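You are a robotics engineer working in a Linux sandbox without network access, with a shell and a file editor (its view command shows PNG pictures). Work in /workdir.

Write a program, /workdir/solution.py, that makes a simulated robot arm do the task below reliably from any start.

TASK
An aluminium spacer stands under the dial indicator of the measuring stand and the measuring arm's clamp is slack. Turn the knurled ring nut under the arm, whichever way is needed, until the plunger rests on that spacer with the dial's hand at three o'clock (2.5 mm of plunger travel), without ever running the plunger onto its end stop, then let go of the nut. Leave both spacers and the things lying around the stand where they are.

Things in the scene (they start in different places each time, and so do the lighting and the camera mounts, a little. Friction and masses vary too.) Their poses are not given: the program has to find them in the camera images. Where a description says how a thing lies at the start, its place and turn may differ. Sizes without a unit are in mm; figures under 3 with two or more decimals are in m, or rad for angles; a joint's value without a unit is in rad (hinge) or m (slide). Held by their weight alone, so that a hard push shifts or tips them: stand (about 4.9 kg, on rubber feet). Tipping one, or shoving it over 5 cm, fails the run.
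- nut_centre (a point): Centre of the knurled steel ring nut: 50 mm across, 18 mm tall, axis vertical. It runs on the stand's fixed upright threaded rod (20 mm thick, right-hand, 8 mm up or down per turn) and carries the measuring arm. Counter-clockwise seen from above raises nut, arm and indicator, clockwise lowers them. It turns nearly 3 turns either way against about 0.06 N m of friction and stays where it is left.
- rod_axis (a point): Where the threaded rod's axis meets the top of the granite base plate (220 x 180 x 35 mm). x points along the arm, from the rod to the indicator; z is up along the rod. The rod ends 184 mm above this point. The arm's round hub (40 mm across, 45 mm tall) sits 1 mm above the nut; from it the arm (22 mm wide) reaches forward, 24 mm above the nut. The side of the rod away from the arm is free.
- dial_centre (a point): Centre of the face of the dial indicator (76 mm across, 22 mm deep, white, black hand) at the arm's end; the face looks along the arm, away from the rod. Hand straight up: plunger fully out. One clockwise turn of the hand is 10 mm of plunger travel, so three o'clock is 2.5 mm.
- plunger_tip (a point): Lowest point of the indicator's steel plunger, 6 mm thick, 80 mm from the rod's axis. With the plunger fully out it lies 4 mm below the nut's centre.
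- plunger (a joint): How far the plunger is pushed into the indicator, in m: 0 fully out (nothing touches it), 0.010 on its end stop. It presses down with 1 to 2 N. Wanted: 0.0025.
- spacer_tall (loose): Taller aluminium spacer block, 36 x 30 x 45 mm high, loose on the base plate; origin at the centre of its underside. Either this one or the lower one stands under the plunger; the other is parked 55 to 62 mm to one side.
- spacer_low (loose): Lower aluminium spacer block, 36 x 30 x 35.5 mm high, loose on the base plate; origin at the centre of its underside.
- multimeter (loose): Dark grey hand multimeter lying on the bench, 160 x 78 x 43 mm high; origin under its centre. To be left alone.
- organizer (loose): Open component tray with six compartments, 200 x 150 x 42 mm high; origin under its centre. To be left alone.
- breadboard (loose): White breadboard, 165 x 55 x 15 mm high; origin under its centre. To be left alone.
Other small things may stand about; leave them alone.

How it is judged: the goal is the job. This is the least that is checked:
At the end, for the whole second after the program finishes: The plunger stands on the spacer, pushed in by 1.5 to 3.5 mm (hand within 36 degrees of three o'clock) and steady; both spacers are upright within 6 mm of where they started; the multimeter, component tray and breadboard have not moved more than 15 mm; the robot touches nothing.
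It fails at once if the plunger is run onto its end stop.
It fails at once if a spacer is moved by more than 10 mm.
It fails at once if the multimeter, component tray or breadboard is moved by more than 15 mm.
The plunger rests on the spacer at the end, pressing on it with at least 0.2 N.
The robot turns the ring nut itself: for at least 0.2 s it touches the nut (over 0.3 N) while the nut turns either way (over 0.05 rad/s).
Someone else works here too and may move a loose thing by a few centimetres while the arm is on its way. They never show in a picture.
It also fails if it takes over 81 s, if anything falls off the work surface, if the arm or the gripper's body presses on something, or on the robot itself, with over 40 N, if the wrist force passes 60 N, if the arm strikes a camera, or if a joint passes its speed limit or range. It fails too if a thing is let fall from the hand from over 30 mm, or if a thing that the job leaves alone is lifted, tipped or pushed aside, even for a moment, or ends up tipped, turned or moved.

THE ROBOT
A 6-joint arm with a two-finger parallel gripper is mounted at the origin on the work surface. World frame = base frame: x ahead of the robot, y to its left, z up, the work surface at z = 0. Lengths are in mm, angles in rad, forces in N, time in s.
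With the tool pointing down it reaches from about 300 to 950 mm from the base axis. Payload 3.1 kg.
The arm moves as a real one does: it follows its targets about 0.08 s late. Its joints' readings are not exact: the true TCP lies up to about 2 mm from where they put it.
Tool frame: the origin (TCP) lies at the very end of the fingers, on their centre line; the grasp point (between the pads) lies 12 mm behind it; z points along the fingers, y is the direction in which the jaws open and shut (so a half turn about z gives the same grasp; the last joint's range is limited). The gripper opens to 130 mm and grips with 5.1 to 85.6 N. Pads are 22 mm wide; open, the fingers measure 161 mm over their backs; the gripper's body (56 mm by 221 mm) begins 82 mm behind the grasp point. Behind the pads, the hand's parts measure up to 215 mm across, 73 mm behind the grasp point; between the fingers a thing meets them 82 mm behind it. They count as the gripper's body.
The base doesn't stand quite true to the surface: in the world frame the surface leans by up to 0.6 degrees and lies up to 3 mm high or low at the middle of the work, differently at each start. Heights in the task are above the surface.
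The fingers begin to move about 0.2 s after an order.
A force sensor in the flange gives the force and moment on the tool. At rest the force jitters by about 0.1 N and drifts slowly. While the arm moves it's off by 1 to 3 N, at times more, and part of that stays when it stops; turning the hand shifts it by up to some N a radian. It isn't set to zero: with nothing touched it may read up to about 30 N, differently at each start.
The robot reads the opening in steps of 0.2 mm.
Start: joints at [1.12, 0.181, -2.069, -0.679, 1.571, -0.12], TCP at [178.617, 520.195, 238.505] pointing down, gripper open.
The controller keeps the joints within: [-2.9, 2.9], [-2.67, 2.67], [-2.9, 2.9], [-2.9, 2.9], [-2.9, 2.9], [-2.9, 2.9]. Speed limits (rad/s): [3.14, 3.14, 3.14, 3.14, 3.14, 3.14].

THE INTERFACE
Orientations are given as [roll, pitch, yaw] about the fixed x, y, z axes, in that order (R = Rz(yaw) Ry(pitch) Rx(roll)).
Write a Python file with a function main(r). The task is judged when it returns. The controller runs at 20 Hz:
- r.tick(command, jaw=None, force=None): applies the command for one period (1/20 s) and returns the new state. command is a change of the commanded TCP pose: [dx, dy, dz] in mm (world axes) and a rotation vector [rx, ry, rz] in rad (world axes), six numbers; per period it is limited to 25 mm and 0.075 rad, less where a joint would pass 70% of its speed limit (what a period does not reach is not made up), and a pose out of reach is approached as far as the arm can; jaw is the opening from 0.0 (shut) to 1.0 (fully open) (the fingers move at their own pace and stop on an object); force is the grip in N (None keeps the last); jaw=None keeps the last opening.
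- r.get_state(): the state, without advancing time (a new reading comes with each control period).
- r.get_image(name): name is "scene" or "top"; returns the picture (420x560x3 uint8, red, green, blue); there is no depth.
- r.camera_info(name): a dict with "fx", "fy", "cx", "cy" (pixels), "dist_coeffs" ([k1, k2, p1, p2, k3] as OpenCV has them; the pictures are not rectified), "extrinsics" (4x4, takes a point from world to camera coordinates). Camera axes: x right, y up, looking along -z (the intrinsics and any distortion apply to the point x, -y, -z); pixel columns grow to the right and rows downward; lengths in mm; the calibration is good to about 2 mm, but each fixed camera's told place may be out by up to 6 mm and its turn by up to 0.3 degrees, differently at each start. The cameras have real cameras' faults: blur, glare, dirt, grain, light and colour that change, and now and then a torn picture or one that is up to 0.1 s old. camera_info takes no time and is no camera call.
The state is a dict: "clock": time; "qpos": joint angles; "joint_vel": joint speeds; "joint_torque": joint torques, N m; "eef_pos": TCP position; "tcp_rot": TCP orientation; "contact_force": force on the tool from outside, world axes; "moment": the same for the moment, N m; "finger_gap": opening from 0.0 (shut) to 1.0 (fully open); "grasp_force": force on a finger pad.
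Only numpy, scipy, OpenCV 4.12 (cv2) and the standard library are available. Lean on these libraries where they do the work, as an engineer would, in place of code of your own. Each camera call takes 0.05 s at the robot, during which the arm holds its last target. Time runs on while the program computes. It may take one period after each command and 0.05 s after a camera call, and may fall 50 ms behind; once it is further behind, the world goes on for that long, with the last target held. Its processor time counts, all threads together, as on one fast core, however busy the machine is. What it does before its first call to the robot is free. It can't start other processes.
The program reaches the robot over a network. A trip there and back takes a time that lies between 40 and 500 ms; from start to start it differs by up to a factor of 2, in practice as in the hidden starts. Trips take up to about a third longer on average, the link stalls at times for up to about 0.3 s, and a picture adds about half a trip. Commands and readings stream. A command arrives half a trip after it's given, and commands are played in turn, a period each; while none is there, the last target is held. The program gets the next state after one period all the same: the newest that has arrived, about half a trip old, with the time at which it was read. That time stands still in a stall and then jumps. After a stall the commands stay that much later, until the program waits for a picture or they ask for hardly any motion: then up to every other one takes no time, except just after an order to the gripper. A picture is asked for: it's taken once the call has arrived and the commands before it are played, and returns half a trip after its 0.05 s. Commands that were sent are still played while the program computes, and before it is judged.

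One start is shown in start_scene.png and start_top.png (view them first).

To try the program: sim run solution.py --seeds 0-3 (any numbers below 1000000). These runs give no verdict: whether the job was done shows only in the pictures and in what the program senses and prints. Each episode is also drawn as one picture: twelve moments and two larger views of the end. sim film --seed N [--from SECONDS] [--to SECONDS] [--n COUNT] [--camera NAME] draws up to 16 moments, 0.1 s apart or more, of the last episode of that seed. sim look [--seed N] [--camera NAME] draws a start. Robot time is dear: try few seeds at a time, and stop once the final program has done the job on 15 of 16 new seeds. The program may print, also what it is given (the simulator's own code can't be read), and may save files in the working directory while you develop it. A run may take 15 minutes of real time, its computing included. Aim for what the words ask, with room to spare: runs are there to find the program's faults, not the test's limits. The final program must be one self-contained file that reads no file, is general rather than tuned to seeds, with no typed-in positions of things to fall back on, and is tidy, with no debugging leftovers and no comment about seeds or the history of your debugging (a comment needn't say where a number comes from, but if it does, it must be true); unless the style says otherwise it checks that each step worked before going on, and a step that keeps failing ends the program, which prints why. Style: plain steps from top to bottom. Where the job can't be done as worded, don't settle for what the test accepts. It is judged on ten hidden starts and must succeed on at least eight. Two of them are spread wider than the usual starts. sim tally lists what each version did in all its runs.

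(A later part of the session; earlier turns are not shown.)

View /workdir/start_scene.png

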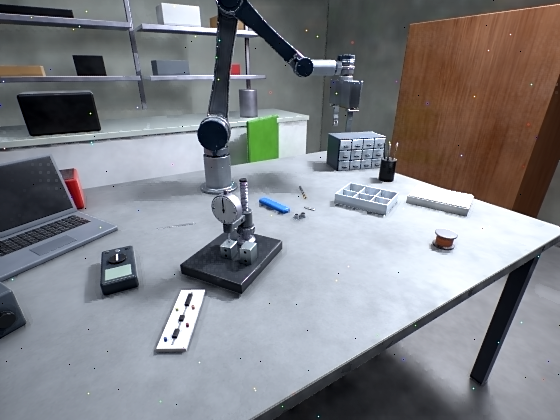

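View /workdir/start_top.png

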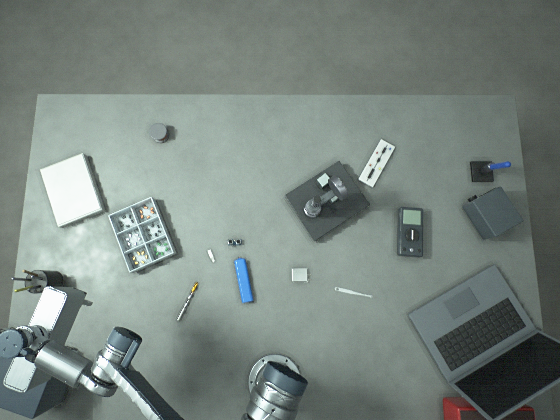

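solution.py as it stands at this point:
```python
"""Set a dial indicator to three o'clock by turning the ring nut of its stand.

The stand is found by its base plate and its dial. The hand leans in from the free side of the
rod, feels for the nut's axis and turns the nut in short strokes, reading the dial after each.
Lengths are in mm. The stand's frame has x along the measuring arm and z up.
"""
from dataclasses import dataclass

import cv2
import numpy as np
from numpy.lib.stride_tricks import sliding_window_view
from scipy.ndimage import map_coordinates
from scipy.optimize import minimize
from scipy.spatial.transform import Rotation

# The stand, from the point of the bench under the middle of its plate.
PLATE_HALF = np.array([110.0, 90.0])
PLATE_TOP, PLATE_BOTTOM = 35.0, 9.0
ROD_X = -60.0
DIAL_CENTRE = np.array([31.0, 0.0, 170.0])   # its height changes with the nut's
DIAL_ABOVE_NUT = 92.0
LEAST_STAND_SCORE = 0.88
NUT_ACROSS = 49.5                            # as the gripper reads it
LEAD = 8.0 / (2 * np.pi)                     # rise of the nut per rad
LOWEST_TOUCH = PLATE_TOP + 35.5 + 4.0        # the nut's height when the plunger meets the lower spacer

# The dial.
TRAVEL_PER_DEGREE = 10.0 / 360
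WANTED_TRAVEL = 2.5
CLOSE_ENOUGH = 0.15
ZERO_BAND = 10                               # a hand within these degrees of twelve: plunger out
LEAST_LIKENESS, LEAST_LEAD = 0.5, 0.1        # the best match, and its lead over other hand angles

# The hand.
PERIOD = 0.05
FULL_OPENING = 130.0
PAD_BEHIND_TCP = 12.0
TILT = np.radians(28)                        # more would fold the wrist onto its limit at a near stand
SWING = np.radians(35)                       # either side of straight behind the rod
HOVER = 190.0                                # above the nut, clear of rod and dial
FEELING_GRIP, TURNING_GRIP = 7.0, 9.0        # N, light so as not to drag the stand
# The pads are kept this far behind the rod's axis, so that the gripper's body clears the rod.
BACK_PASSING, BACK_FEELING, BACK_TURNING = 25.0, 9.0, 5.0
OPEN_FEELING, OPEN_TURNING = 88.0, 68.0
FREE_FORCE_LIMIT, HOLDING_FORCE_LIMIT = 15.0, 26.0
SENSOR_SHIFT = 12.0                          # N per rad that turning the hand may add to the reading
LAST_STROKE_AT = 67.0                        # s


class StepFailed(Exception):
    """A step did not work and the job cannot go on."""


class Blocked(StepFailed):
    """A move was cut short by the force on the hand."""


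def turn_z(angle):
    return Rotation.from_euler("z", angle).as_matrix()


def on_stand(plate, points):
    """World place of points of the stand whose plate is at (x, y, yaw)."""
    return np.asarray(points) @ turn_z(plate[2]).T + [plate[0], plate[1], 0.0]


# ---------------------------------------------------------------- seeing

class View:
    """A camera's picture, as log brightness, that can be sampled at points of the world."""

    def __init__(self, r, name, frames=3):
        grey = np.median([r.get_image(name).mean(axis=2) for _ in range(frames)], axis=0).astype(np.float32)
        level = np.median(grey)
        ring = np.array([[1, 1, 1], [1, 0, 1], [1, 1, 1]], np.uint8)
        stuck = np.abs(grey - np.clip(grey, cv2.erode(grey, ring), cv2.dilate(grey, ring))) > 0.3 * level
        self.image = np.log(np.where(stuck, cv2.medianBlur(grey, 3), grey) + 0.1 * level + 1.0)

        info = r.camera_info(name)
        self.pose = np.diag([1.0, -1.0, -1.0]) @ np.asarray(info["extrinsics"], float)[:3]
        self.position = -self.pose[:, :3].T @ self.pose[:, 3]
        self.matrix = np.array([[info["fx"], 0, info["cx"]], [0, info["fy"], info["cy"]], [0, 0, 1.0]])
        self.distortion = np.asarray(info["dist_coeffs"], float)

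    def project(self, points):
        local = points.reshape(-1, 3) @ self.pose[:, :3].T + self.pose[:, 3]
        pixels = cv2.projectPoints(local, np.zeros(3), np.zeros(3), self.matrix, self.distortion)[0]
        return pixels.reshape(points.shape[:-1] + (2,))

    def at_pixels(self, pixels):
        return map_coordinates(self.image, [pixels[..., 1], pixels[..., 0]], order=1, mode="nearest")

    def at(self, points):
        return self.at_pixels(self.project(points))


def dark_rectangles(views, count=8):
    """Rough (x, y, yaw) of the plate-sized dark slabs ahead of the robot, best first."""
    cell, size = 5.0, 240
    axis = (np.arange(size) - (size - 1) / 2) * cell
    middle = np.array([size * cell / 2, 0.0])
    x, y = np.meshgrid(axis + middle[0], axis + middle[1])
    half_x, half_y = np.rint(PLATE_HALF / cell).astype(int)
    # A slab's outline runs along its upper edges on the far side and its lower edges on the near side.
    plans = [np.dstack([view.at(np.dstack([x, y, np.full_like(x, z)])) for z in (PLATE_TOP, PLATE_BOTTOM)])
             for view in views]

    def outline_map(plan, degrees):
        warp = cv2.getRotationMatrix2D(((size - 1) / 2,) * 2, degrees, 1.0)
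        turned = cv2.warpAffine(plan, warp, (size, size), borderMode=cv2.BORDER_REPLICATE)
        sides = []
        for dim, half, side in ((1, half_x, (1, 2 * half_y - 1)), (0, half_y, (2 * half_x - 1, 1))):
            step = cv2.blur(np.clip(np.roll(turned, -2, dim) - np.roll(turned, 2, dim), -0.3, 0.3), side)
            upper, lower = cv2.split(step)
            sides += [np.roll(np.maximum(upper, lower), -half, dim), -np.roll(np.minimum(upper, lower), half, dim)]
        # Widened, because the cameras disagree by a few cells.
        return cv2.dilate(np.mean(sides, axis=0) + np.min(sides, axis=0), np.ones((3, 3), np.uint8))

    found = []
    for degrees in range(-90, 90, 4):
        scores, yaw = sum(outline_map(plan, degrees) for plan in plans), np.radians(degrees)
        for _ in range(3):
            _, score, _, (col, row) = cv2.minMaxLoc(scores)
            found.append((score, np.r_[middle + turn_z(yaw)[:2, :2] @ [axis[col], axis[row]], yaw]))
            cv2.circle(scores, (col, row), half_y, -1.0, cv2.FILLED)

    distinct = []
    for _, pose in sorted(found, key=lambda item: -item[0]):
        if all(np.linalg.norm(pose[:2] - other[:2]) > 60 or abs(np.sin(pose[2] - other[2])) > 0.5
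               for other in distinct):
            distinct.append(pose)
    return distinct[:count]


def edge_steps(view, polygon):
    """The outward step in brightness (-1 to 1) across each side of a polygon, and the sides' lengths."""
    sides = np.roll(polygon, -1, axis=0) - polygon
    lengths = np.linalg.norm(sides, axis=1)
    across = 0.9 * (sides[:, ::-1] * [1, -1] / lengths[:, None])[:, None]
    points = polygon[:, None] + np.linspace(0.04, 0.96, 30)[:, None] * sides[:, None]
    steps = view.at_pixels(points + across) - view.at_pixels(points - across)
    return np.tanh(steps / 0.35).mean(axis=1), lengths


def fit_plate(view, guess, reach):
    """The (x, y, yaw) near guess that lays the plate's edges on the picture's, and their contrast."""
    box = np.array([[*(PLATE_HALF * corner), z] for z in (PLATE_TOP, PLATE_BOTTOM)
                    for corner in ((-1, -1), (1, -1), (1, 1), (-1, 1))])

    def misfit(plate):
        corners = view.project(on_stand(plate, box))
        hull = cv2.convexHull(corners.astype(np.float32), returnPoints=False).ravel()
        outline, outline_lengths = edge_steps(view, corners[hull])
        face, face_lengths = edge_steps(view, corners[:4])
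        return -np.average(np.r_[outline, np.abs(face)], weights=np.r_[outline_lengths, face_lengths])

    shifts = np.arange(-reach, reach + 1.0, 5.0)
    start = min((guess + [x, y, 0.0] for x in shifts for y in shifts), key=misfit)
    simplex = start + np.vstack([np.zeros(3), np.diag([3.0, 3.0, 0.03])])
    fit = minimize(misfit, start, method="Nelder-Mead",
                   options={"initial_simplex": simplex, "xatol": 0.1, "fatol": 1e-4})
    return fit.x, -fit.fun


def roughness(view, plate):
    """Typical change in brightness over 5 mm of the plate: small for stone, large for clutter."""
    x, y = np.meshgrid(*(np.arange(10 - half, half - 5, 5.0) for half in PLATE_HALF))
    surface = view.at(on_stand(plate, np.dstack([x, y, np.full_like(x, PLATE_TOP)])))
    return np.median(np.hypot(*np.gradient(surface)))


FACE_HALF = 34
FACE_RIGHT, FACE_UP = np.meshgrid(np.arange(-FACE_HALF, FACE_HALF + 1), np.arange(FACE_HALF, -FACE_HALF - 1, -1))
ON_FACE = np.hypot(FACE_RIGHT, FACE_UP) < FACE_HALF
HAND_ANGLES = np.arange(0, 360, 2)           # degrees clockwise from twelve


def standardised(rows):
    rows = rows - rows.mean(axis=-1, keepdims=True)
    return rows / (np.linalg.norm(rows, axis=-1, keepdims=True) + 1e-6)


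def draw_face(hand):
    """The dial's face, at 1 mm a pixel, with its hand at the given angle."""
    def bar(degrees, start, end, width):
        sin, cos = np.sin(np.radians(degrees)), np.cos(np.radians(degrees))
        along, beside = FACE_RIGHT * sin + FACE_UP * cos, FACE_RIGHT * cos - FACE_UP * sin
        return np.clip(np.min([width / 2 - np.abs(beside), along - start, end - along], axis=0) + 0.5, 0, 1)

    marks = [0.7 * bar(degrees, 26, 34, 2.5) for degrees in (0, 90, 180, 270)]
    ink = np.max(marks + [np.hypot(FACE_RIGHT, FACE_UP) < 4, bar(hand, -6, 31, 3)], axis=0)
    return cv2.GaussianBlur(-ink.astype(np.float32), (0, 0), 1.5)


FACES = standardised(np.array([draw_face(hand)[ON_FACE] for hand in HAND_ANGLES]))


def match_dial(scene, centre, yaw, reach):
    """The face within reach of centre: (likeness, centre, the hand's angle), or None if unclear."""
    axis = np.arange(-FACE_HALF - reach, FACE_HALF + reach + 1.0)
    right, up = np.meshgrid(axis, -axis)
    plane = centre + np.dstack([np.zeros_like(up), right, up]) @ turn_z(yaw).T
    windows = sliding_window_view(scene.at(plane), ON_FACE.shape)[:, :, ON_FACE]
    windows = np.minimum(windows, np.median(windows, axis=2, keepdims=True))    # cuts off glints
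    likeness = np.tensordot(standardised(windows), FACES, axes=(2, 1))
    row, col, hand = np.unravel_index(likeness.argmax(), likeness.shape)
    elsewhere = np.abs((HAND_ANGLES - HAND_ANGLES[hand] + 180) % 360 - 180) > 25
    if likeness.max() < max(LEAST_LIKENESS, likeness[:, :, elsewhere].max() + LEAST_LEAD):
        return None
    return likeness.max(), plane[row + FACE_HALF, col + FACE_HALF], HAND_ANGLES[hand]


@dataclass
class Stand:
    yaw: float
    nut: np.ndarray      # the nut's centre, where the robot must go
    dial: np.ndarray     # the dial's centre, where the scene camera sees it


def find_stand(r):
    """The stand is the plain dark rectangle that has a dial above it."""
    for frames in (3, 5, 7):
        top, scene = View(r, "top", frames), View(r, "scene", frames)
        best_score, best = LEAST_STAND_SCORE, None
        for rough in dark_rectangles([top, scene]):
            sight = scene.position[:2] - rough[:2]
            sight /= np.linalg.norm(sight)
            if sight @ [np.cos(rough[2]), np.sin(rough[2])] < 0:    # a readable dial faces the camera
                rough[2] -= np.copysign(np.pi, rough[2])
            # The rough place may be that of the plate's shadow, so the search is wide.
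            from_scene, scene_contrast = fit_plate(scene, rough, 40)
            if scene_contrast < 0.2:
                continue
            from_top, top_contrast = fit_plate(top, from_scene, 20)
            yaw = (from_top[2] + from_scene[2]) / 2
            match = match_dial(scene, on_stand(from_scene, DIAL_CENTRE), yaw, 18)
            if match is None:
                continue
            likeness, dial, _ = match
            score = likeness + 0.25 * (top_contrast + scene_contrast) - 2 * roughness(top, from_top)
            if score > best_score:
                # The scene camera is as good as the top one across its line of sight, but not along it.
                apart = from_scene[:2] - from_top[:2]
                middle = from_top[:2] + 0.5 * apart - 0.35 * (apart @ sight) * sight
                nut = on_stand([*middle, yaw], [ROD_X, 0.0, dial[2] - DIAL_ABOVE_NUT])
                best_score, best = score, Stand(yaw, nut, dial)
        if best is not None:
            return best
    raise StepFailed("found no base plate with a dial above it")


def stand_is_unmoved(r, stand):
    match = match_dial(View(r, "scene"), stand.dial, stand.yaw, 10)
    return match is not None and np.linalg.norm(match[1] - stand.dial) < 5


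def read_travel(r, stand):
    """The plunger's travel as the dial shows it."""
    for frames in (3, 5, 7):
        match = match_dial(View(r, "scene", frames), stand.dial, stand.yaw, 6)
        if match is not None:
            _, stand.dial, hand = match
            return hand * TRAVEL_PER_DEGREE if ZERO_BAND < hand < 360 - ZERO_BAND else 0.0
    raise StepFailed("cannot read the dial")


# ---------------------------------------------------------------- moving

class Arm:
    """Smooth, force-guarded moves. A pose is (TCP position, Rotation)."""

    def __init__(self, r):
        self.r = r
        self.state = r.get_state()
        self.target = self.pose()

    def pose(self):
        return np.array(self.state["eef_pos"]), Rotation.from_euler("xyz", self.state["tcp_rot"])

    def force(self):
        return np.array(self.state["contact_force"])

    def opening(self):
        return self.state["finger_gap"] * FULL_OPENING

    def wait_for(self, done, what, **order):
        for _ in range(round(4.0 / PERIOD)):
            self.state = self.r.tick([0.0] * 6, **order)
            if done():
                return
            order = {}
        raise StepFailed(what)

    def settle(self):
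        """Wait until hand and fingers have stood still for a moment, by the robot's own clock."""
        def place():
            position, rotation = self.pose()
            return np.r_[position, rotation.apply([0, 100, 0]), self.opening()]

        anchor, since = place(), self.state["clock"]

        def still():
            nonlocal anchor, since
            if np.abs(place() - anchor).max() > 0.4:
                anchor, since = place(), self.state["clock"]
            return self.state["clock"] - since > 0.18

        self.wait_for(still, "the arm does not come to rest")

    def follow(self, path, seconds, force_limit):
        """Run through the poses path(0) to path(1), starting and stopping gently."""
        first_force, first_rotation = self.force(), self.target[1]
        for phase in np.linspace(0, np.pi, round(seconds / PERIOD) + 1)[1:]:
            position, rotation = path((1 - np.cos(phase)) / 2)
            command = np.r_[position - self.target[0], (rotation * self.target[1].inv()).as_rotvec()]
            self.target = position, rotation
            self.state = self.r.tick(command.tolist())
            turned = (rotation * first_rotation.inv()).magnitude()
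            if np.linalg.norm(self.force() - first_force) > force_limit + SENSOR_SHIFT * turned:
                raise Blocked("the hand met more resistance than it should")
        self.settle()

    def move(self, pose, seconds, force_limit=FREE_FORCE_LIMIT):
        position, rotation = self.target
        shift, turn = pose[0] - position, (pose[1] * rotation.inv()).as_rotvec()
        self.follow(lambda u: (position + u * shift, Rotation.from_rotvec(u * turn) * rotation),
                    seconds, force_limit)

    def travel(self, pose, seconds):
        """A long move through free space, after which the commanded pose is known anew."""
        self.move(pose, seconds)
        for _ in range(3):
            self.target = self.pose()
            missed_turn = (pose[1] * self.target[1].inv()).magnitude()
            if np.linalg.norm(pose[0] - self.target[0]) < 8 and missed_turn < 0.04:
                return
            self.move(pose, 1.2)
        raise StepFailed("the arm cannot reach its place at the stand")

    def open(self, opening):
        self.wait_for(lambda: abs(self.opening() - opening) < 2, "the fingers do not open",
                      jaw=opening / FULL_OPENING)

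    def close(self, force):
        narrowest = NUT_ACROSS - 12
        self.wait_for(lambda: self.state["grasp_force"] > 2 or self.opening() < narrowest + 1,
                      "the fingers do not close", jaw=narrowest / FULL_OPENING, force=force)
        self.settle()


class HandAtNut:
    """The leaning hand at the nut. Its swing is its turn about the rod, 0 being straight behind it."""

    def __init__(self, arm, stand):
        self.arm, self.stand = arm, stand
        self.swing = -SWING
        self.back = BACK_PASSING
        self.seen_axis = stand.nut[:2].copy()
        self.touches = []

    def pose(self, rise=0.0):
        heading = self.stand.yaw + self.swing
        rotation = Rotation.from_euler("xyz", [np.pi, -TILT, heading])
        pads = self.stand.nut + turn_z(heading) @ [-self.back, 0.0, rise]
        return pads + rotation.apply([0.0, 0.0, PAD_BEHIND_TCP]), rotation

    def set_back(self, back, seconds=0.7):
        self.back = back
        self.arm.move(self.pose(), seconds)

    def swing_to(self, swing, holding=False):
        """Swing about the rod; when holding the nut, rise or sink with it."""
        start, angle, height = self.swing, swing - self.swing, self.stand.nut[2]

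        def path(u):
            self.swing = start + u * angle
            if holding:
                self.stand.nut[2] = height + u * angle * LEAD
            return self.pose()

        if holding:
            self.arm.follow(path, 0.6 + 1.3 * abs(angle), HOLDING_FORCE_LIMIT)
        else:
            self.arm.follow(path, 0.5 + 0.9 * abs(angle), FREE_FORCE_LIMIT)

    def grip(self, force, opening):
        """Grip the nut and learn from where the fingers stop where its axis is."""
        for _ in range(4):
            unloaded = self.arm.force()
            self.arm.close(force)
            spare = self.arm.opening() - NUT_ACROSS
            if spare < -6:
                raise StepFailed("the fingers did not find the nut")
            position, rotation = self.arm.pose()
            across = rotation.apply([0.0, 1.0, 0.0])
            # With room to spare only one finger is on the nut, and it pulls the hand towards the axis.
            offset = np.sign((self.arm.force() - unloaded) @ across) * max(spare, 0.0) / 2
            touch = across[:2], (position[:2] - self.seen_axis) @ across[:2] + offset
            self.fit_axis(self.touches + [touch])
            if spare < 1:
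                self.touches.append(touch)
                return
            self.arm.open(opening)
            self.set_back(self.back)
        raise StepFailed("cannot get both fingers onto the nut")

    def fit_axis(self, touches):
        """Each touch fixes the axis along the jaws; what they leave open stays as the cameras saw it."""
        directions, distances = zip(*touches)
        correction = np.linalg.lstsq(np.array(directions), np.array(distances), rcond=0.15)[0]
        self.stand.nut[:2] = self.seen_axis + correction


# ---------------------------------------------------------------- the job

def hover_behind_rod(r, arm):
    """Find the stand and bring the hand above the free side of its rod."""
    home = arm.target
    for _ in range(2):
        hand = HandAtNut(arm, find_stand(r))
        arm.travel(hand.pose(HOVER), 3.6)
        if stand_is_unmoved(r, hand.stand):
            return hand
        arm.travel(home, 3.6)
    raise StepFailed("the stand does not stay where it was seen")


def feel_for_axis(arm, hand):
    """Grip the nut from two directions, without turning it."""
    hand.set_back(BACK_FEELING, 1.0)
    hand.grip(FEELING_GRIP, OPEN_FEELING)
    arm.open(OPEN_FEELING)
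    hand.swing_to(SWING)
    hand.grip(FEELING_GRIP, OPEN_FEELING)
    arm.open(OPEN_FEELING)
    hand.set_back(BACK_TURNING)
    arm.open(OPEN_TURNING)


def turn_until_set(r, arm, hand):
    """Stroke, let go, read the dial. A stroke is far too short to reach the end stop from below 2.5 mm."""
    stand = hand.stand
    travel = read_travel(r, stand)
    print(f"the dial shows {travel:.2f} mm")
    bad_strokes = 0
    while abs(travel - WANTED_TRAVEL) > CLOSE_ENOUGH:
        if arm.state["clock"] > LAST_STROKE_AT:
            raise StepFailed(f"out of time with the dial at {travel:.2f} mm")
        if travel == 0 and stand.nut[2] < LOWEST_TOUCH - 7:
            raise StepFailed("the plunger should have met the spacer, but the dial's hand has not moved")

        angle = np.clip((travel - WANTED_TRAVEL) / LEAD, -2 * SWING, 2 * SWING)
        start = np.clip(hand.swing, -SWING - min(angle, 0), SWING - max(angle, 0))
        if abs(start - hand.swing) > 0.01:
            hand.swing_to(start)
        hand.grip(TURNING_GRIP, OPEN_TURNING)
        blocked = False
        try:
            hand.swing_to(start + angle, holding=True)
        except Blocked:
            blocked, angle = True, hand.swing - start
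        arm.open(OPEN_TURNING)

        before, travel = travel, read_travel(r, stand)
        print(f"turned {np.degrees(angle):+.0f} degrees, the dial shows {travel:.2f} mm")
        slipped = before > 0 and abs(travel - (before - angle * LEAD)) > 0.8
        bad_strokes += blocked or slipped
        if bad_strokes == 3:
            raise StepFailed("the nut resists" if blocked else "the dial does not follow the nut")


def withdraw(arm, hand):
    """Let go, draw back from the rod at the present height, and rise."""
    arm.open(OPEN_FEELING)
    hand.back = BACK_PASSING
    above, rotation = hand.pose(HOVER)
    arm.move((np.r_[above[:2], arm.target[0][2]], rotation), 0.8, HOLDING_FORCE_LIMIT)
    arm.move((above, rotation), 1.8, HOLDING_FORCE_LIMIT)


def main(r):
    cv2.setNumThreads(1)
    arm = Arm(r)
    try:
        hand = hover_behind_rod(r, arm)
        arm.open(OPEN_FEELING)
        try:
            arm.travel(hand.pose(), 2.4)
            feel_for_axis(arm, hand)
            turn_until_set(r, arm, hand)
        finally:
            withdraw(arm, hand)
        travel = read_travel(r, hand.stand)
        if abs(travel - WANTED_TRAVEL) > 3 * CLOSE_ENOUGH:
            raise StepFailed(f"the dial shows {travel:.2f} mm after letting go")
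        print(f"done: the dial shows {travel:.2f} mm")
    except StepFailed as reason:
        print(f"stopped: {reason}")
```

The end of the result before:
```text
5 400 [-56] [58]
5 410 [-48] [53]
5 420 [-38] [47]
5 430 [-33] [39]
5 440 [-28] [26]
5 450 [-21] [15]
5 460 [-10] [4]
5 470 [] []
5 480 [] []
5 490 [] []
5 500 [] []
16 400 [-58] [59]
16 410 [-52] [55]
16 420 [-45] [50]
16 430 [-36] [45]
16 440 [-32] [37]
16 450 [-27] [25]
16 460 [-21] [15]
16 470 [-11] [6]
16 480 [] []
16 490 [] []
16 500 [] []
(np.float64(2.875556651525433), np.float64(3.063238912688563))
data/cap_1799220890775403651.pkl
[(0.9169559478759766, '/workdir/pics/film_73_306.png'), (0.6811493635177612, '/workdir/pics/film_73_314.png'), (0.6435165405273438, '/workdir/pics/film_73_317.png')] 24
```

```bash
cd /workdir; python3 - <<'E'
s=open('solution.py').read()
def rep(a,b):
    global s
    assert s.count(a)==1,a
    s=s.replace(a,b)
rep('''SWING = np.radians(35)                       # either side of straight behind the rod
''','''SWING = np.radians(35)                       # either side of straight behind the rod
WIDEST_SWING = np.radians(62)                # further round, the gripper's body nears the dial
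LEAST_STROKE = np.radians(18)
# With the rod this near the base, the hand must point this far off straight outward,
# or elbow and wrist reach their limits.
NEAR_RADII, NEAR_OFF_OUTWARD = [400, 420, 440, 460, 475], np.radians([58, 48, 31, 15, 0])
''')
rep("25.0, 9.0, 5.0","18.0, 9.0, 5.0")
rep("88.0, 68.0","84.0, 68.0")
rep('''class HandAtNut:
''','''def swing_range(stand):
    """The two ends of the hand's swing about the rod; the hand comes down at the first."""
    off = np.interp(np.linalg.norm(stand.nut[:2]), NEAR_RADII, NEAR_OFF_OUTWARD)
    outward = np.arctan2(stand.nut[1], stand.nut[0]) - stand.yaw
    if off == 0:
        return -SWING, SWING
    high, low = min(outward - off, SWING), max(outward + off, -SWING)
    if high + low > 0:
        ends = max(high - 2 * SWING, -WIDEST_SWING), high
    else:
        ends = min(low + 2 * SWING, WIDEST_SWING), low
    if max(high, -low) + WIDEST_SWING < LEAST_STROKE:
        raise StepFailed("the stand is too near the robot's base to turn its nut")
    return ends


class HandAtNut:
''')
rep("        self.swing = -SWING\n","        self.ends = swing_range(stand)\n        self.swing = self.ends[0]\n")
rep("hand.swing_to(SWING)","hand.swing_to(hand.ends[1])")
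rep("    stand = hand.stand\n    travel","    stand = hand.stand\n    low, high = sorted(hand.ends)\n    travel")
rep("-2 * SWING, 2 * SWING)\n        start = np.clip(hand.swing, -SWING - min(angle, 0), SWING - max(angle, 0))","low - high, high - low)\n        start = np.clip(hand.swing, low - min(angle, 0), high - max(angle, 0))")
rep('''    """Let go, draw back from the rod at the present height, and rise."""
    arm.open(OPEN_FEELING)
    hand.back = BACK_PASSING
    above, rotation = hand.pose(HOVER)
    arm.move((np.r_[above[:2], arm.target[0][2]], rotation), 0.8, HOLDING_FORCE_LIMIT)
    arm.move((above, rotation), 1.8, HOLDING_FORCE_LIMIT)
''','''    """Let go and rise, drawing back from the rod."""
    arm.open(OPEN_TURNING)
    hand.back = BACK_PASSING
    arm.move(hand.pose(HOVER), 2.2, HOLDING_FORCE_LIMIT)
''')
rep("    if off == 0:\n        return -SWING, SWING\n    high","    high") 
rep("    outward = np.arctan2(stand.nut[1]","    if off == 0:\n        return -SWING, SWING\n    outward = np.arctan2(stand.nut[1]")
rep('''    if high + low > 0:
        ends = max(high - 2 * SWING, -WIDEST_SWING), high
    else:
        ends = min(low + 2 * SWING, WIDEST_SWING), low
    if max(high, -low) + WIDEST_SWING < LEAST_STROKE:
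        raise StepFailed("the stand is too near the robot's base to turn its nut")
    return ends
''','''    room_below, room_above = high + WIDEST_SWING, WIDEST_SWING - low
    if max(room_below, room_above) < LEAST_STROKE:
        raise StepFailed("the stand is too near the robot's base to turn its nut")
    if room_below > room_above:
        return high - min(room_below, 2 * SWING), high
    return low + min(room_above, 2 * SWING), low
''')
rep("LAST_STROKE_AT = 67.0","LAST_STROKE_AT = 69.0")
open('solution.py','w').write(s)
E
python3 -c "
import solution as S,numpy as np
for r,y in((437,12),(437,0),(437,-30),(437,-60),(470,0),(410,0),(500,0)):
    try:print(r,y,np.degrees(S.swing_range(S.Stand(np.radians(y),np.array([r,0,77.]),0))).round())
    except S.StepFailed as e:print(r,y,e)"
cat solution.py dev_tail.py > dev.py; sim run dev.py --seeds 306,204 ; python3 pl.py data/run_*
```

View /workdir/z.png

```text
437 12 [62. 22.]
437 0 [62. 34.]
437 -30 [-62.  -4.]
437 -60 [-44.  26.]
470 0 [62.  5.]
410 0 the stand is too near the robot's base to turn its nut
500 0 [-35.  35.]
seed 306: ran (45.69 s, 2.08 s of it while the program computed)
  peaks (forces smoothed over 0.04 s; joint_speed as a share of its limit): {'wrist_N': 11.13, 'joint_speed': 0.54}
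  printed:
    (no dial)
    (no dial)
    (no dial)
    (no dial)
    (no dial)
    the dial shows 0.00 mm
    turned -41 degrees, the dial shows 0.00 mm
    turned -41 degrees, the dial shows 0.00 mm
    turned -41 degrees, the dial shows 1.17 mm
    turned -41 degrees, the dial shows 2.22 mm
    turned -12 degrees, the dial shows 2.44 mm
    done: the dial shows 2.44 mm
    nut [438.3  -0.5  77. ] yaw 12 corr/gap [(0.5, -0.3, 49.5), (2.3, 3.0, 49.5), (2.4, 3.0, 49.5), (2.4, 3.0, 49.5), (2.5, 3.0, 49.5), (2.5, 3.0, 49.5), (2.5, 3.1, 49.5)]
    like [0.91, 0.71, 0.9, 0.91, 0.88, 0.83, 0.86, 0.83, 0.84, 0.86] z [169, 163, 169, 168, 168, 166, 165, 165, 164, 164] side [-1, -205, -1, -1, -1, 0, 0, 0, 0, 0]
    qmin [-0.45, -0.24, -2.89, -2.69, 1.57, -1.77]
    data/run_1799221866731155898.pkl
seed 204: ran (36.4 s, 1.76 s of it while the program computed)
  peaks (forces smoothed over 0.04 s; joint_speed as a share of its limit): {'wrist_N': 16.59, 'joint_speed': 0.45}
  printed:
    (no dial)
    (no dial)
    (no dial)
    (no dial)
    (no dial)
    the dial shows 5.67 mm
    turned +70 degrees, the dial shows 4.11 mm
    turned +70 degrees, the dial shows 2.56 mm
    done: the dial shows 2.56 mm
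    nut [624.4 208.1  82. ] yaw -41 corr/gap [(2.1, 3.0, 55.0), (2.4, 3.5, 48.8), (6.6, 0.5, 49.5), (6.7, 0.6, 49.5), (6.7, 0.6, 49.5)]
    like [0.84, 0.59, 0.83, 0.87, 0.85, 0.83, 0.83] z [173, 152, 173, 173, 174, 175, 175] side [0, -43, 0, 0, -1, 0, 0]
    qmin [0.28, 0.14, -2.22, -1.95, 1.08, -0.12]
    data/run_1799221834954414801.pkl
seed 204 drawn, picture: /workdir/pics/film_75_204.png
seed 306 drawn, picture: /workdir/pics/film_75_306.png
2 run
```

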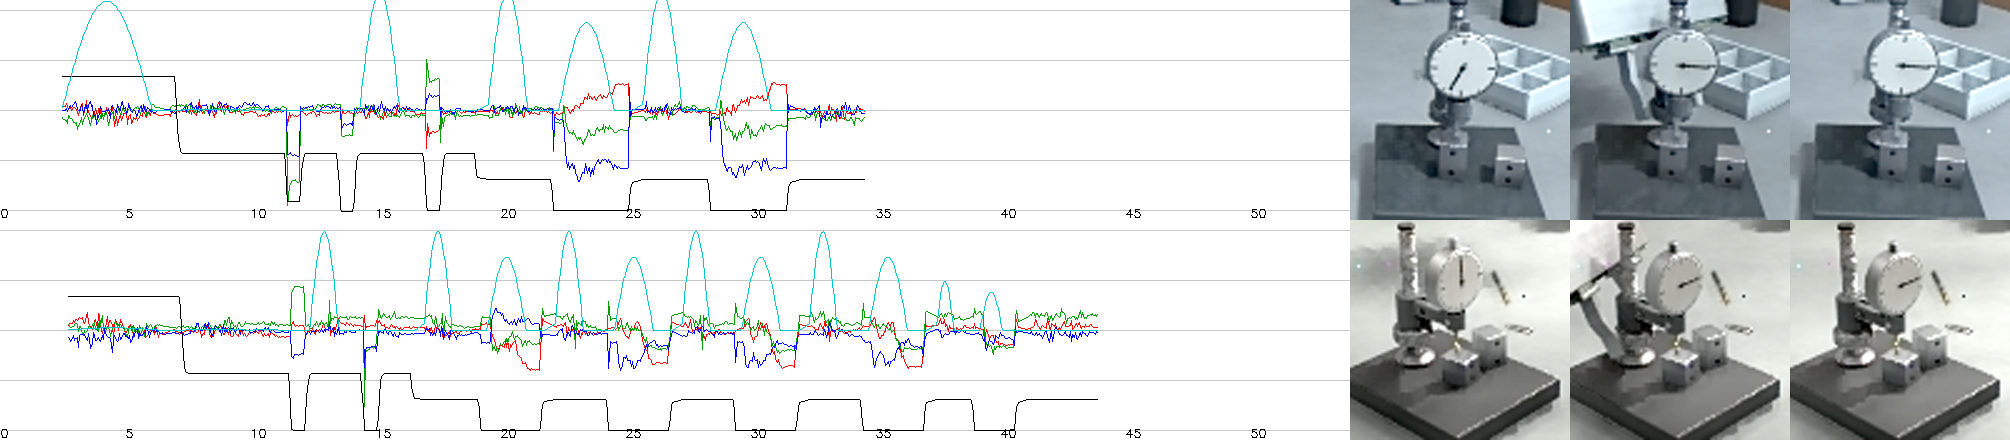

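```bash
cd /workdir; python3 -c "
import pickle,numpy as np
L=pickle.load(open('data/run_1799221866731155898.pkl','rb'))['log']
for i in range(0,len(L),20):
    c=L[i:i+20];s=min((s for s,_,_ in c),key=lambda s:s['qpos'][2]);print('%.0f:%.3f(z%.0f)'%(s['clock'],s['qpos'][2],s['eef_pos'][2]),end=' ')
"
```

View /workdir/pics/film_75_306.png

```text
4:-2.260(z242) 5:-2.557(z250) 5:-2.563(z252) 6:-2.423(z256) 8:-2.387(z236) 9:-2.581(z122) 10:-2.639(z67) 11:-2.642(z66) 11:-2.642(z66) 13:-2.790(z66) 14:-2.888(z66) 15:-2.891(z66) 15:-2.890(z66) 16:-2.874(z66) 17:-2.823(z66) 18:-2.643(z66) 20:-2.784(z65) 21:-2.871(z64) 22:-2.872(z65) 23:-2.781(z64) 25:-2.646(z66) 26:-2.847(z64) 26:-2.870(z63) 27:-2.872(z65) 28:-2.704(z63) 30:-2.684(z64) 31:-2.866(z62) 32:-2.871(z64) 33:-2.871(z63) 34:-2.656(z62) 35:-2.745(z63) 36:-2.869(z61) 38:-2.871(z63) 38:-2.856(z62) 40:-2.857(z62) 40:-2.871(z62) 42:-2.881(z99) 42:-2.858(z141) 43:-2.677(z244)
```

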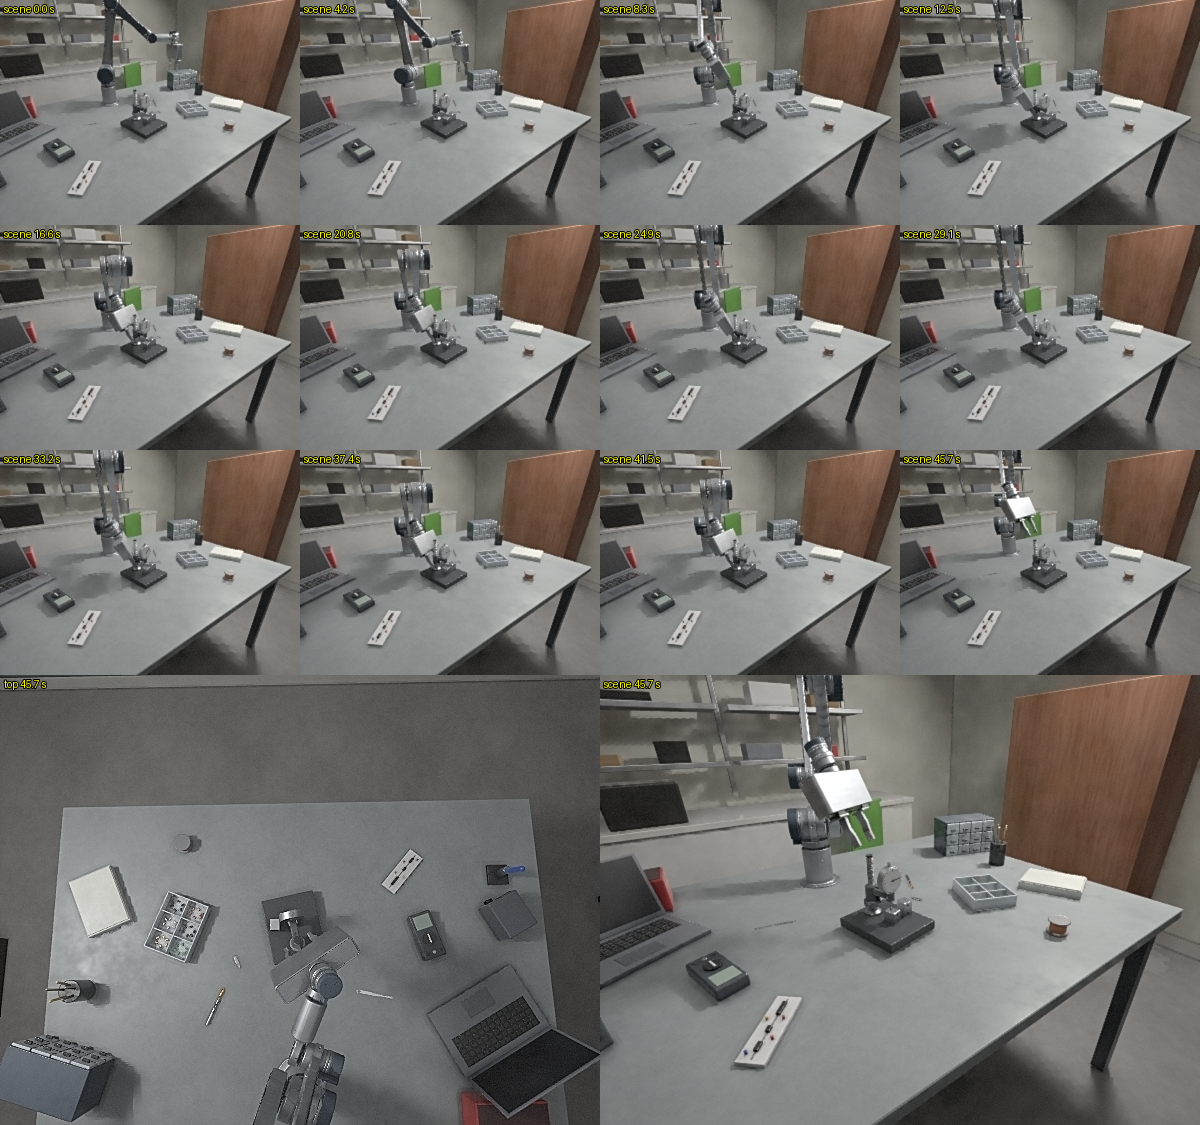

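```bash
cd /workdir; sed -i 's/\[400, 420, 440, 460, 475\], np.radians(\[58, 48, 31, 15, 0\])/[400, 420, 440, 460, 480], np.radians([62, 52, 36, 20, 0])/' solution.py; grep -n NEAR_RADII, solution.py; sim run solution.py --seeds 400-407 | grep -v -e drawn -e turned -e printed
```

```text
44:NEAR_RADII, NEAR_OFF_OUTWARD = [400, 420, 440, 460, 480], np.radians([62, 52, 36, 20, 0])
358:    off = np.interp(np.linalg.norm(stand.nut[:2]), NEAR_RADII, NEAR_OFF_OUTWARD)
seed 400: ran (33.66 s, 1.77 s of it while the program computed)
  peaks (forces smoothed over 0.04 s; joint_speed as a share of its limit): {'wrist_N': 14.72, 'joint_speed': 0.43}
    the dial shows 5.61 mm
    done: the dial shows 2.56 mm
seed 401: ran (39.33 s, 1.73 s of it while the program computed)
  peaks (forces smoothed over 0.04 s; joint_speed as a share of its limit): {'wrist_N': 11.16, 'joint_speed': 0.43}
    the dial shows 6.89 mm
    done: the dial shows 2.56 mm
seed 402: ran (39.85 s, 1.84 s of it while the program computed)
  peaks (forces smoothed over 0.04 s; joint_speed as a share of its limit): {'wrist_N': 15.78, 'joint_speed': 0.45}
    the dial shows 0.00 mm
    done: the dial shows 2.44 mm
seed 403: ran (41.58 s, 1.86 s of it while the program computed)
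  peaks (forces smoothed over 0.04 s; joint_speed as a share of its limit): {'wrist_N': 14.55, 'joint_speed': 0.43}
    the dial shows 5.78 mm
    done: the dial shows 2.50 mm
seed 404: ran (34.22 s, 1.63 s of it while the program computed)
  peaks (forces smoothed over 0.04 s; joint_speed as a share of its limit): {'wrist_N': 13.34, 'joint_speed': 0.44}
    the dial shows 5.22 mm
    done: the dial shows 2.50 mm
seed 405: ran (41.46 s, 1.97 s of it while the program computed)
  peaks (forces smoothed over 0.04 s; joint_speed as a share of its limit): {'wrist_N': 12.76, 'joint_speed': 0.42}
    the dial shows 7.17 mm
    done: the dial shows 2.61 mm
seed 406: ran (40.15 s, 1.82 s of it while the program computed)
  peaks (forces smoothed over 0.04 s; joint_speed as a share of its limit): {'wrist_N': 13.6, 'joint_speed': 0.42}
    the dial shows 6.94 mm
    done: the dial shows 2.50 mm
seed 407: ran (34.5 s, 1.38 s of it while the program computed)
  peaks (forces smoothed over 0.04 s; joint_speed as a share of its limit): {'wrist_N': 10.17, 'joint_speed': 0.44}
    the dial shows 5.61 mm
    done: the dial shows 2.56 mm
8 run
```

```bash
cd /workdir; sim run solution.py --seeds 408-415 | grep -v -e drawn -e turned -e printed; sim tally | tail -5; python3 - <<'E'
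import cv2,glob,numpy as np
T=[]
for s in range(400,416):
    f=glob.glob('/workdir/pics/film_*_%d.png'%s)
    e=cv2.resize(cv2.imread(f[0])[820:1020,790:1010],(484,440),interpolation=cv2.INTER_CUBIC) if f else np.zeros((440,484,3),np.uint8)
    cv2.putText(e,str(s),(5,25),0,.8,(0,255,255),2);T.append(e)
cv2.imwrite('/workdir/z.png',np.vstack([np.hstack(T[i:i+4]) for i in range(0,16,4)]))
E
sed -n 1,62p solution.py; sed -n 354,372p solution.py
```

View /workdir/z.png

```text
seed 408: ran (37.25 s, 1.77 s of it while the program computed)
  peaks (forces smoothed over 0.04 s; joint_speed as a share of its limit): {'wrist_N': 10.55, 'joint_speed': 0.43}
    the dial shows 0.00 mm
    done: the dial shows 2.50 mm
seed 409: ran (36.18 s, 1.8 s of it while the program computed)
  peaks (forces smoothed over 0.04 s; joint_speed as a share of its limit): {'wrist_N': 12.13, 'joint_speed': 0.44}
    the dial shows 0.00 mm
    done: the dial shows 2.50 mm
seed 410: ran (36.14 s, 2.31 s of it while the program computed)
  peaks (forces smoothed over 0.04 s; joint_speed as a share of its limit): {'wrist_N': 16.34, 'joint_speed': 0.43}
    the dial shows 5.61 mm
    done: the dial shows 2.61 mm
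seed 411: ran (39.12 s, 1.65 s of it while the program computed)
  peaks (forces smoothed over 0.04 s; joint_speed as a share of its limit): {'wrist_N': 14.91, 'joint_speed': 0.44}
    the dial shows 0.00 mm
    done: the dial shows 2.50 mm
seed 412: ran (39.97 s, 1.5 s of it while the program computed)
  peaks (forces smoothed over 0.04 s; joint_speed as a share of its limit): {'wrist_N': 15.83, 'joint_speed': 0.45}
    the dial shows 0.00 mm
    done: the dial shows 2.50 mm
seed 413: ran (47.63 s, 1.64 s of it while the program computed)
  peaks (forces smoothed over 0.04 s; joint_speed as a share of its limit): {'wrist_N': 17.97, 'joint_speed': 0.48}
    the dial shows 0.00 mm
    done: the dial shows 2.50 mm
seed 414: ran (40.2 s, 2.05 s of it while the program computed)
  peaks (forces smoothed over 0.04 s; joint_speed as a share of its limit): {'wrist_N': 11.92, 'joint_speed': 0.43}
    the dial shows 6.33 mm
    done: the dial shows 2.50 mm
seed 415: ran (50.71 s, 1.69 s of it while the program computed)
  peaks (forces smoothed over 0.04 s; joint_speed as a share of its limit): {'wrist_N': 14.67, 'joint_speed': 0.44}
    the dial shows 0.00 mm
    done: the dial shows 2.44 mm
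8 run
version 8, solution.py: 16 runs, on seeds 100-115; peak wrist force 19 N, highest fall 0 mm, largest shift of a thing to be left alone 1 mm
version 9, solution.py: 6 runs, on seeds 115,200-204; peak wrist force 18 N, highest fall 0 mm, largest shift of a thing to be left alone 1 mm
version 10, cap.py: 24 runs, on seeds 300-323; peak wrist force 0 N, highest fall 0 mm, largest shift of a thing to be left alone 0 mm
version 11, dev.py: 2 runs, on seeds 204,306; peak wrist force 17 N, highest fall 0 mm, largest shift of a thing to be left alone 0 mm
version 12, solution.py as it stands: 16 runs, on seeds 400-415; peak wrist force 18 N, highest fall 0 mm, largest shift of a thing to be left alone 1 mm
"""Set a dial indicator to three o'clock by turning the ring nut of its stand.

The stand is found by its base plate and its dial. The hand leans in from the free side of the
rod, feels for the nut's axis and turns the nut in short strokes, reading the dial after each.
Lengths are in mm. The stand's frame has x along the measuring arm and z up.
"""
from dataclasses import dataclass

import cv2
import numpy as np
from numpy.lib.stride_tricks import sliding_window_view
from scipy.ndimage import map_coordinates
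from scipy.optimize import minimize
from scipy.spatial.transform import Rotation

# The stand, from the point of the bench under the middle of its plate.
PLATE_HALF = np.array([110.0, 90.0])
PLATE_TOP, PLATE_BOTTOM = 35.0, 9.0
ROD_X = -60.0
DIAL_CENTRE = np.array([31.0, 0.0, 170.0])   # its height changes with the nut's
DIAL_ABOVE_NUT = 92.0
LEAST_STAND_SCORE = 0.88
NUT_ACROSS = 49.5                            # as the gripper reads it
LEAD = 8.0 / (2 * np.pi)                     # rise of the nut per rad
LOWEST_TOUCH = PLATE_TOP + 35.5 + 4.0        # the nut's height when the plunger meets the lower spacer

# The dial.
TRAVEL_PER_DEGREE = 10.0 / 360
WANTED_TRAVEL = 2.5
CLOSE_ENOUGH = 0.15
ZERO_BAND = 10                               # a hand within these degrees of twelve: plunger out
LEAST_LIKENESS, LEAST_LEAD = 0.5, 0.1        # the best match, and its lead over other hand angles

# The hand.
PERIOD = 0.05
FULL_OPENING = 130.0
PAD_BEHIND_TCP = 12.0
TILT = np.radians(28)                        # more would fold the wrist onto its limit at a near stand
SWING = np.radians(35)                       # either side of straight behind the rod
WIDEST_SWING = np.radians(62)                # further round, the gripper's body nears the dial
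LEAST_STROKE = np.radians(18)
# With the rod this near the base, the hand must point this far off straight outward,
# or elbow and wrist reach their limits.
NEAR_RADII, NEAR_OFF_OUTWARD = [400, 420, 440, 460, 480], np.radians([62, 52, 36, 20, 0])
HOVER = 190.0                                # above the nut, clear of rod and dial
FEELING_GRIP, TURNING_GRIP = 7.0, 9.0        # N, light so as not to drag the stand
# The pads are kept this far behind the rod's axis, so that the gripper's body clears the rod.
BACK_PASSING, BACK_FEELING, BACK_TURNING = 18.0, 9.0, 5.0
OPEN_FEELING, OPEN_TURNING = 84.0, 68.0
FREE_FORCE_LIMIT, HOLDING_FORCE_LIMIT = 15.0, 26.0
SENSOR_SHIFT = 12.0                          # N per rad that turning the hand may add to the reading
LAST_STROKE_AT = 69.0                        # s


class StepFailed(Exception):
    """A step did not work and the job cannot go on."""


class Blocked(StepFailed):
    """A move was cut short by the force on the hand."""




def swing_range(stand):
    """The two ends of the hand's swing about the rod; the hand comes down at the first."""
    off = np.interp(np.linalg.norm(stand.nut[:2]), NEAR_RADII, NEAR_OFF_OUTWARD)
    if off == 0:
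        return -SWING, SWING
    outward = np.arctan2(stand.nut[1], stand.nut[0]) - stand.yaw
    high, low = min(outward - off, SWING), max(outward + off, -SWING)
    room_below, room_above = high + WIDEST_SWING, WIDEST_SWING - low
    if max(room_below, room_above) < LEAST_STROKE:
        raise StepFailed("the stand is too near the robot's base to turn its nut")
    if room_below > room_above:
        return high - min(room_below, 2 * SWING), high
    return low + min(room_above, 2 * SWING), low


class HandAtNut:
    """The leaning hand at the nut. Its swing is its turn about the rod, 0 being straight behind it."""
```

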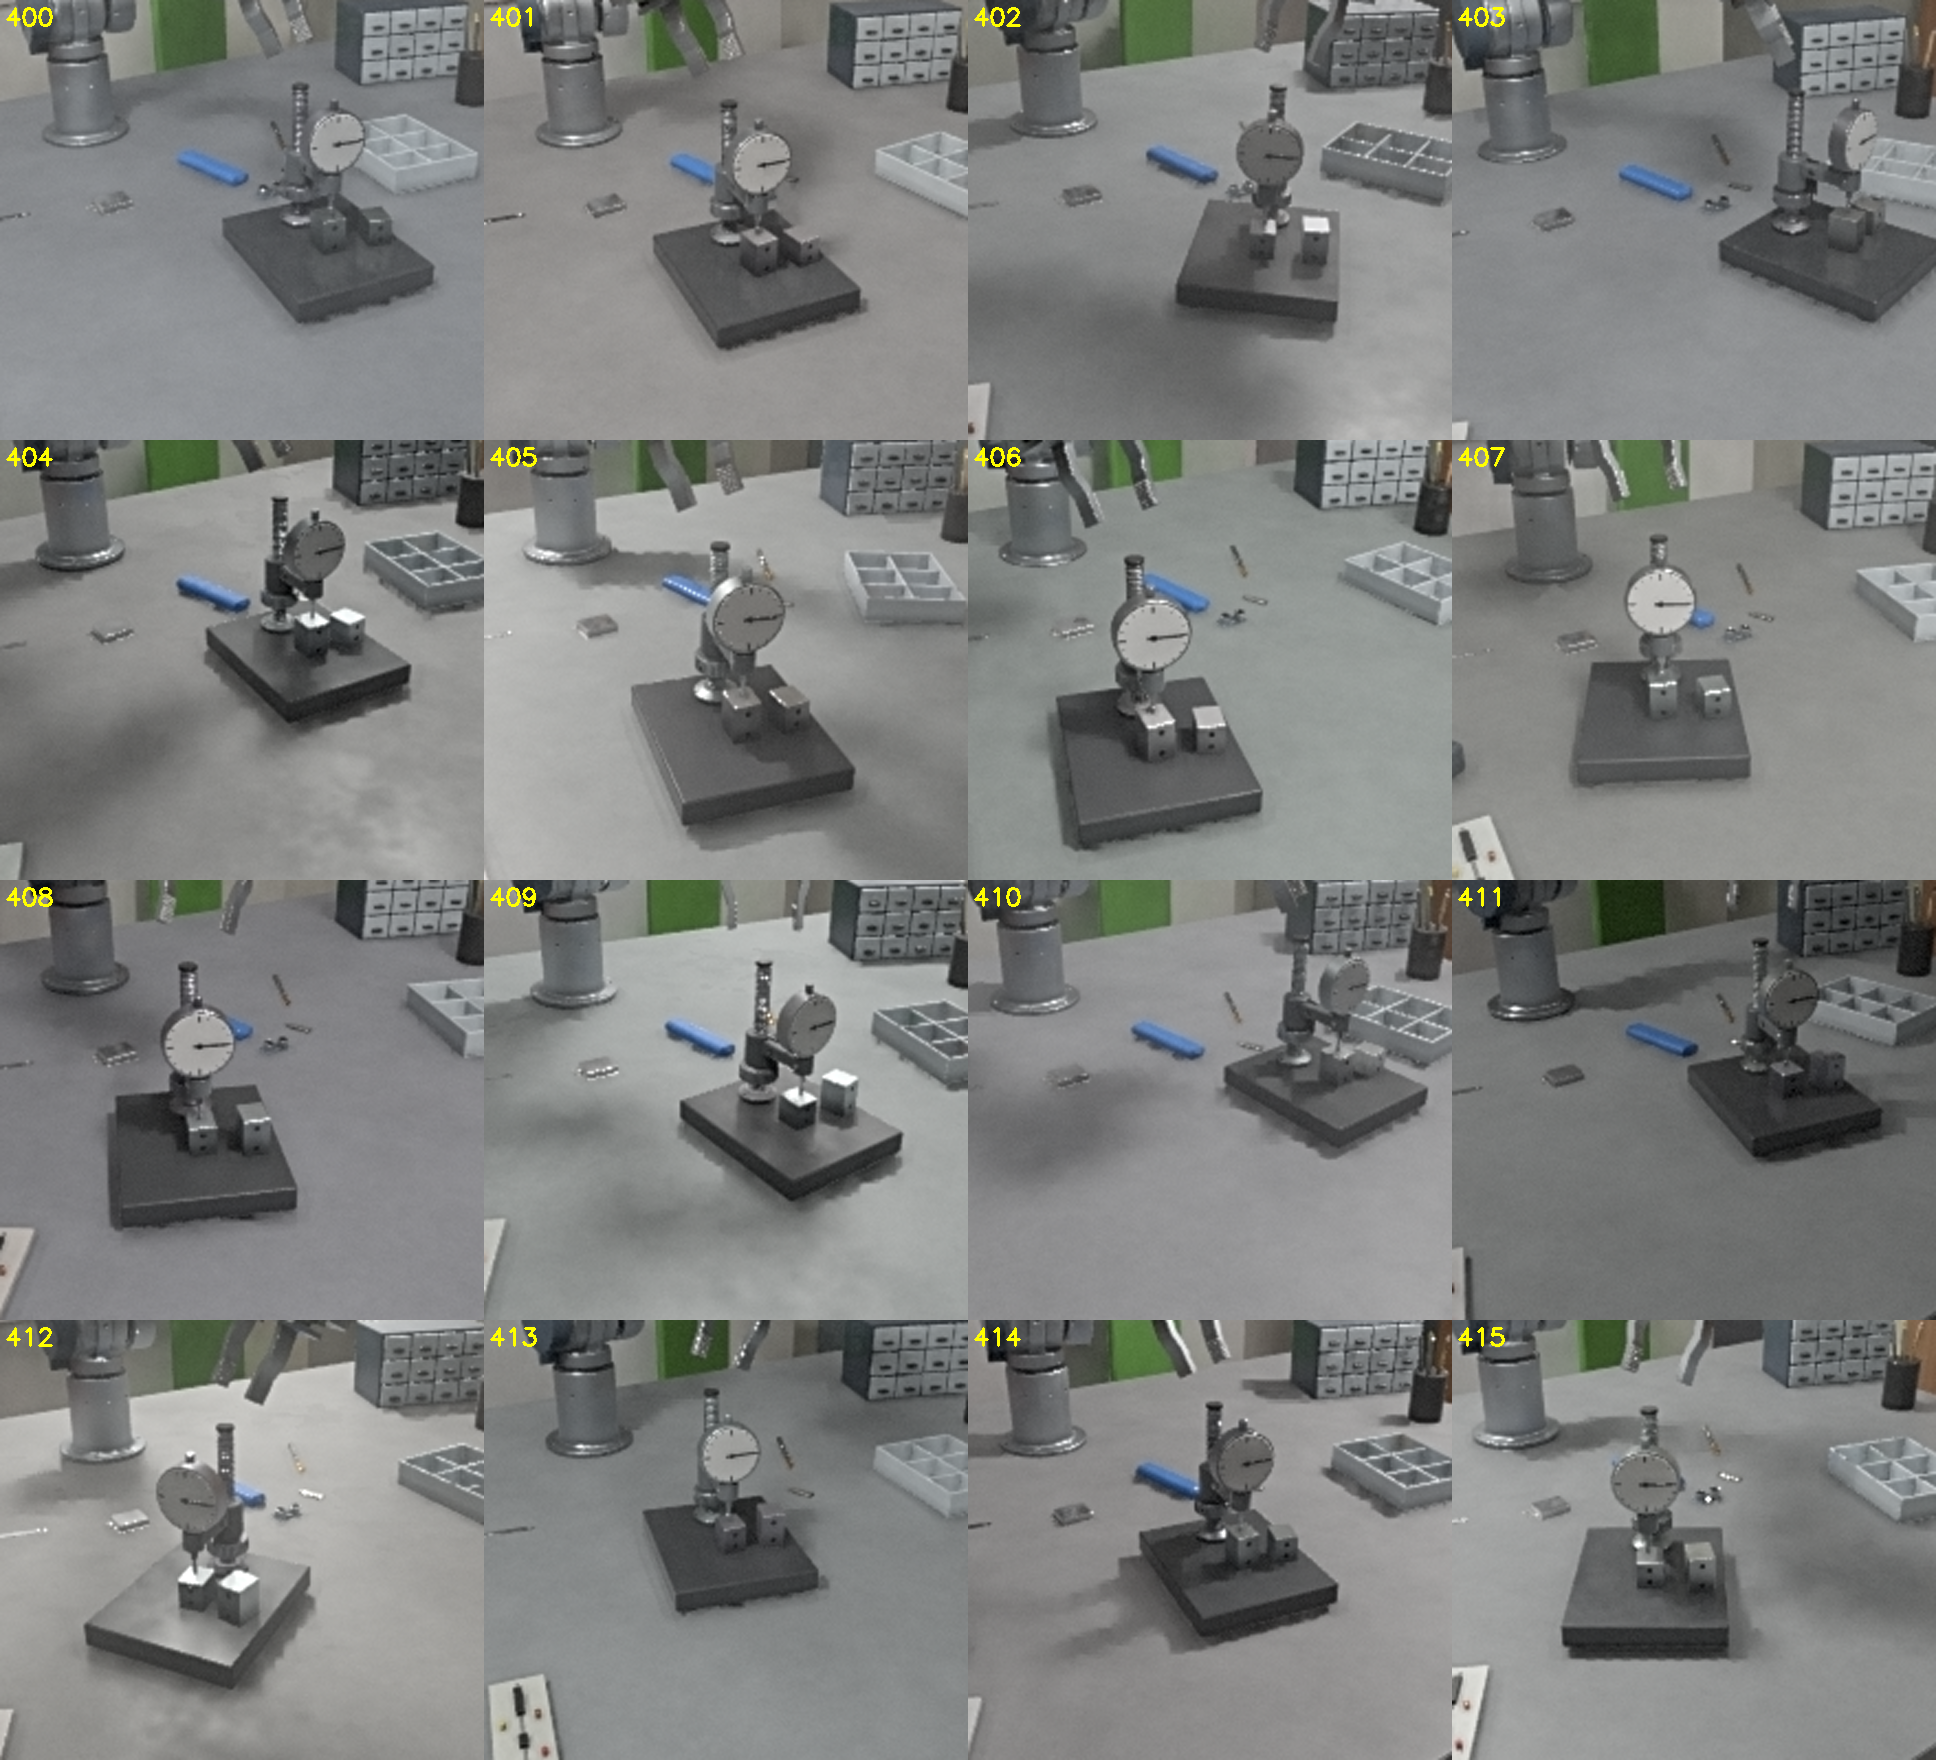

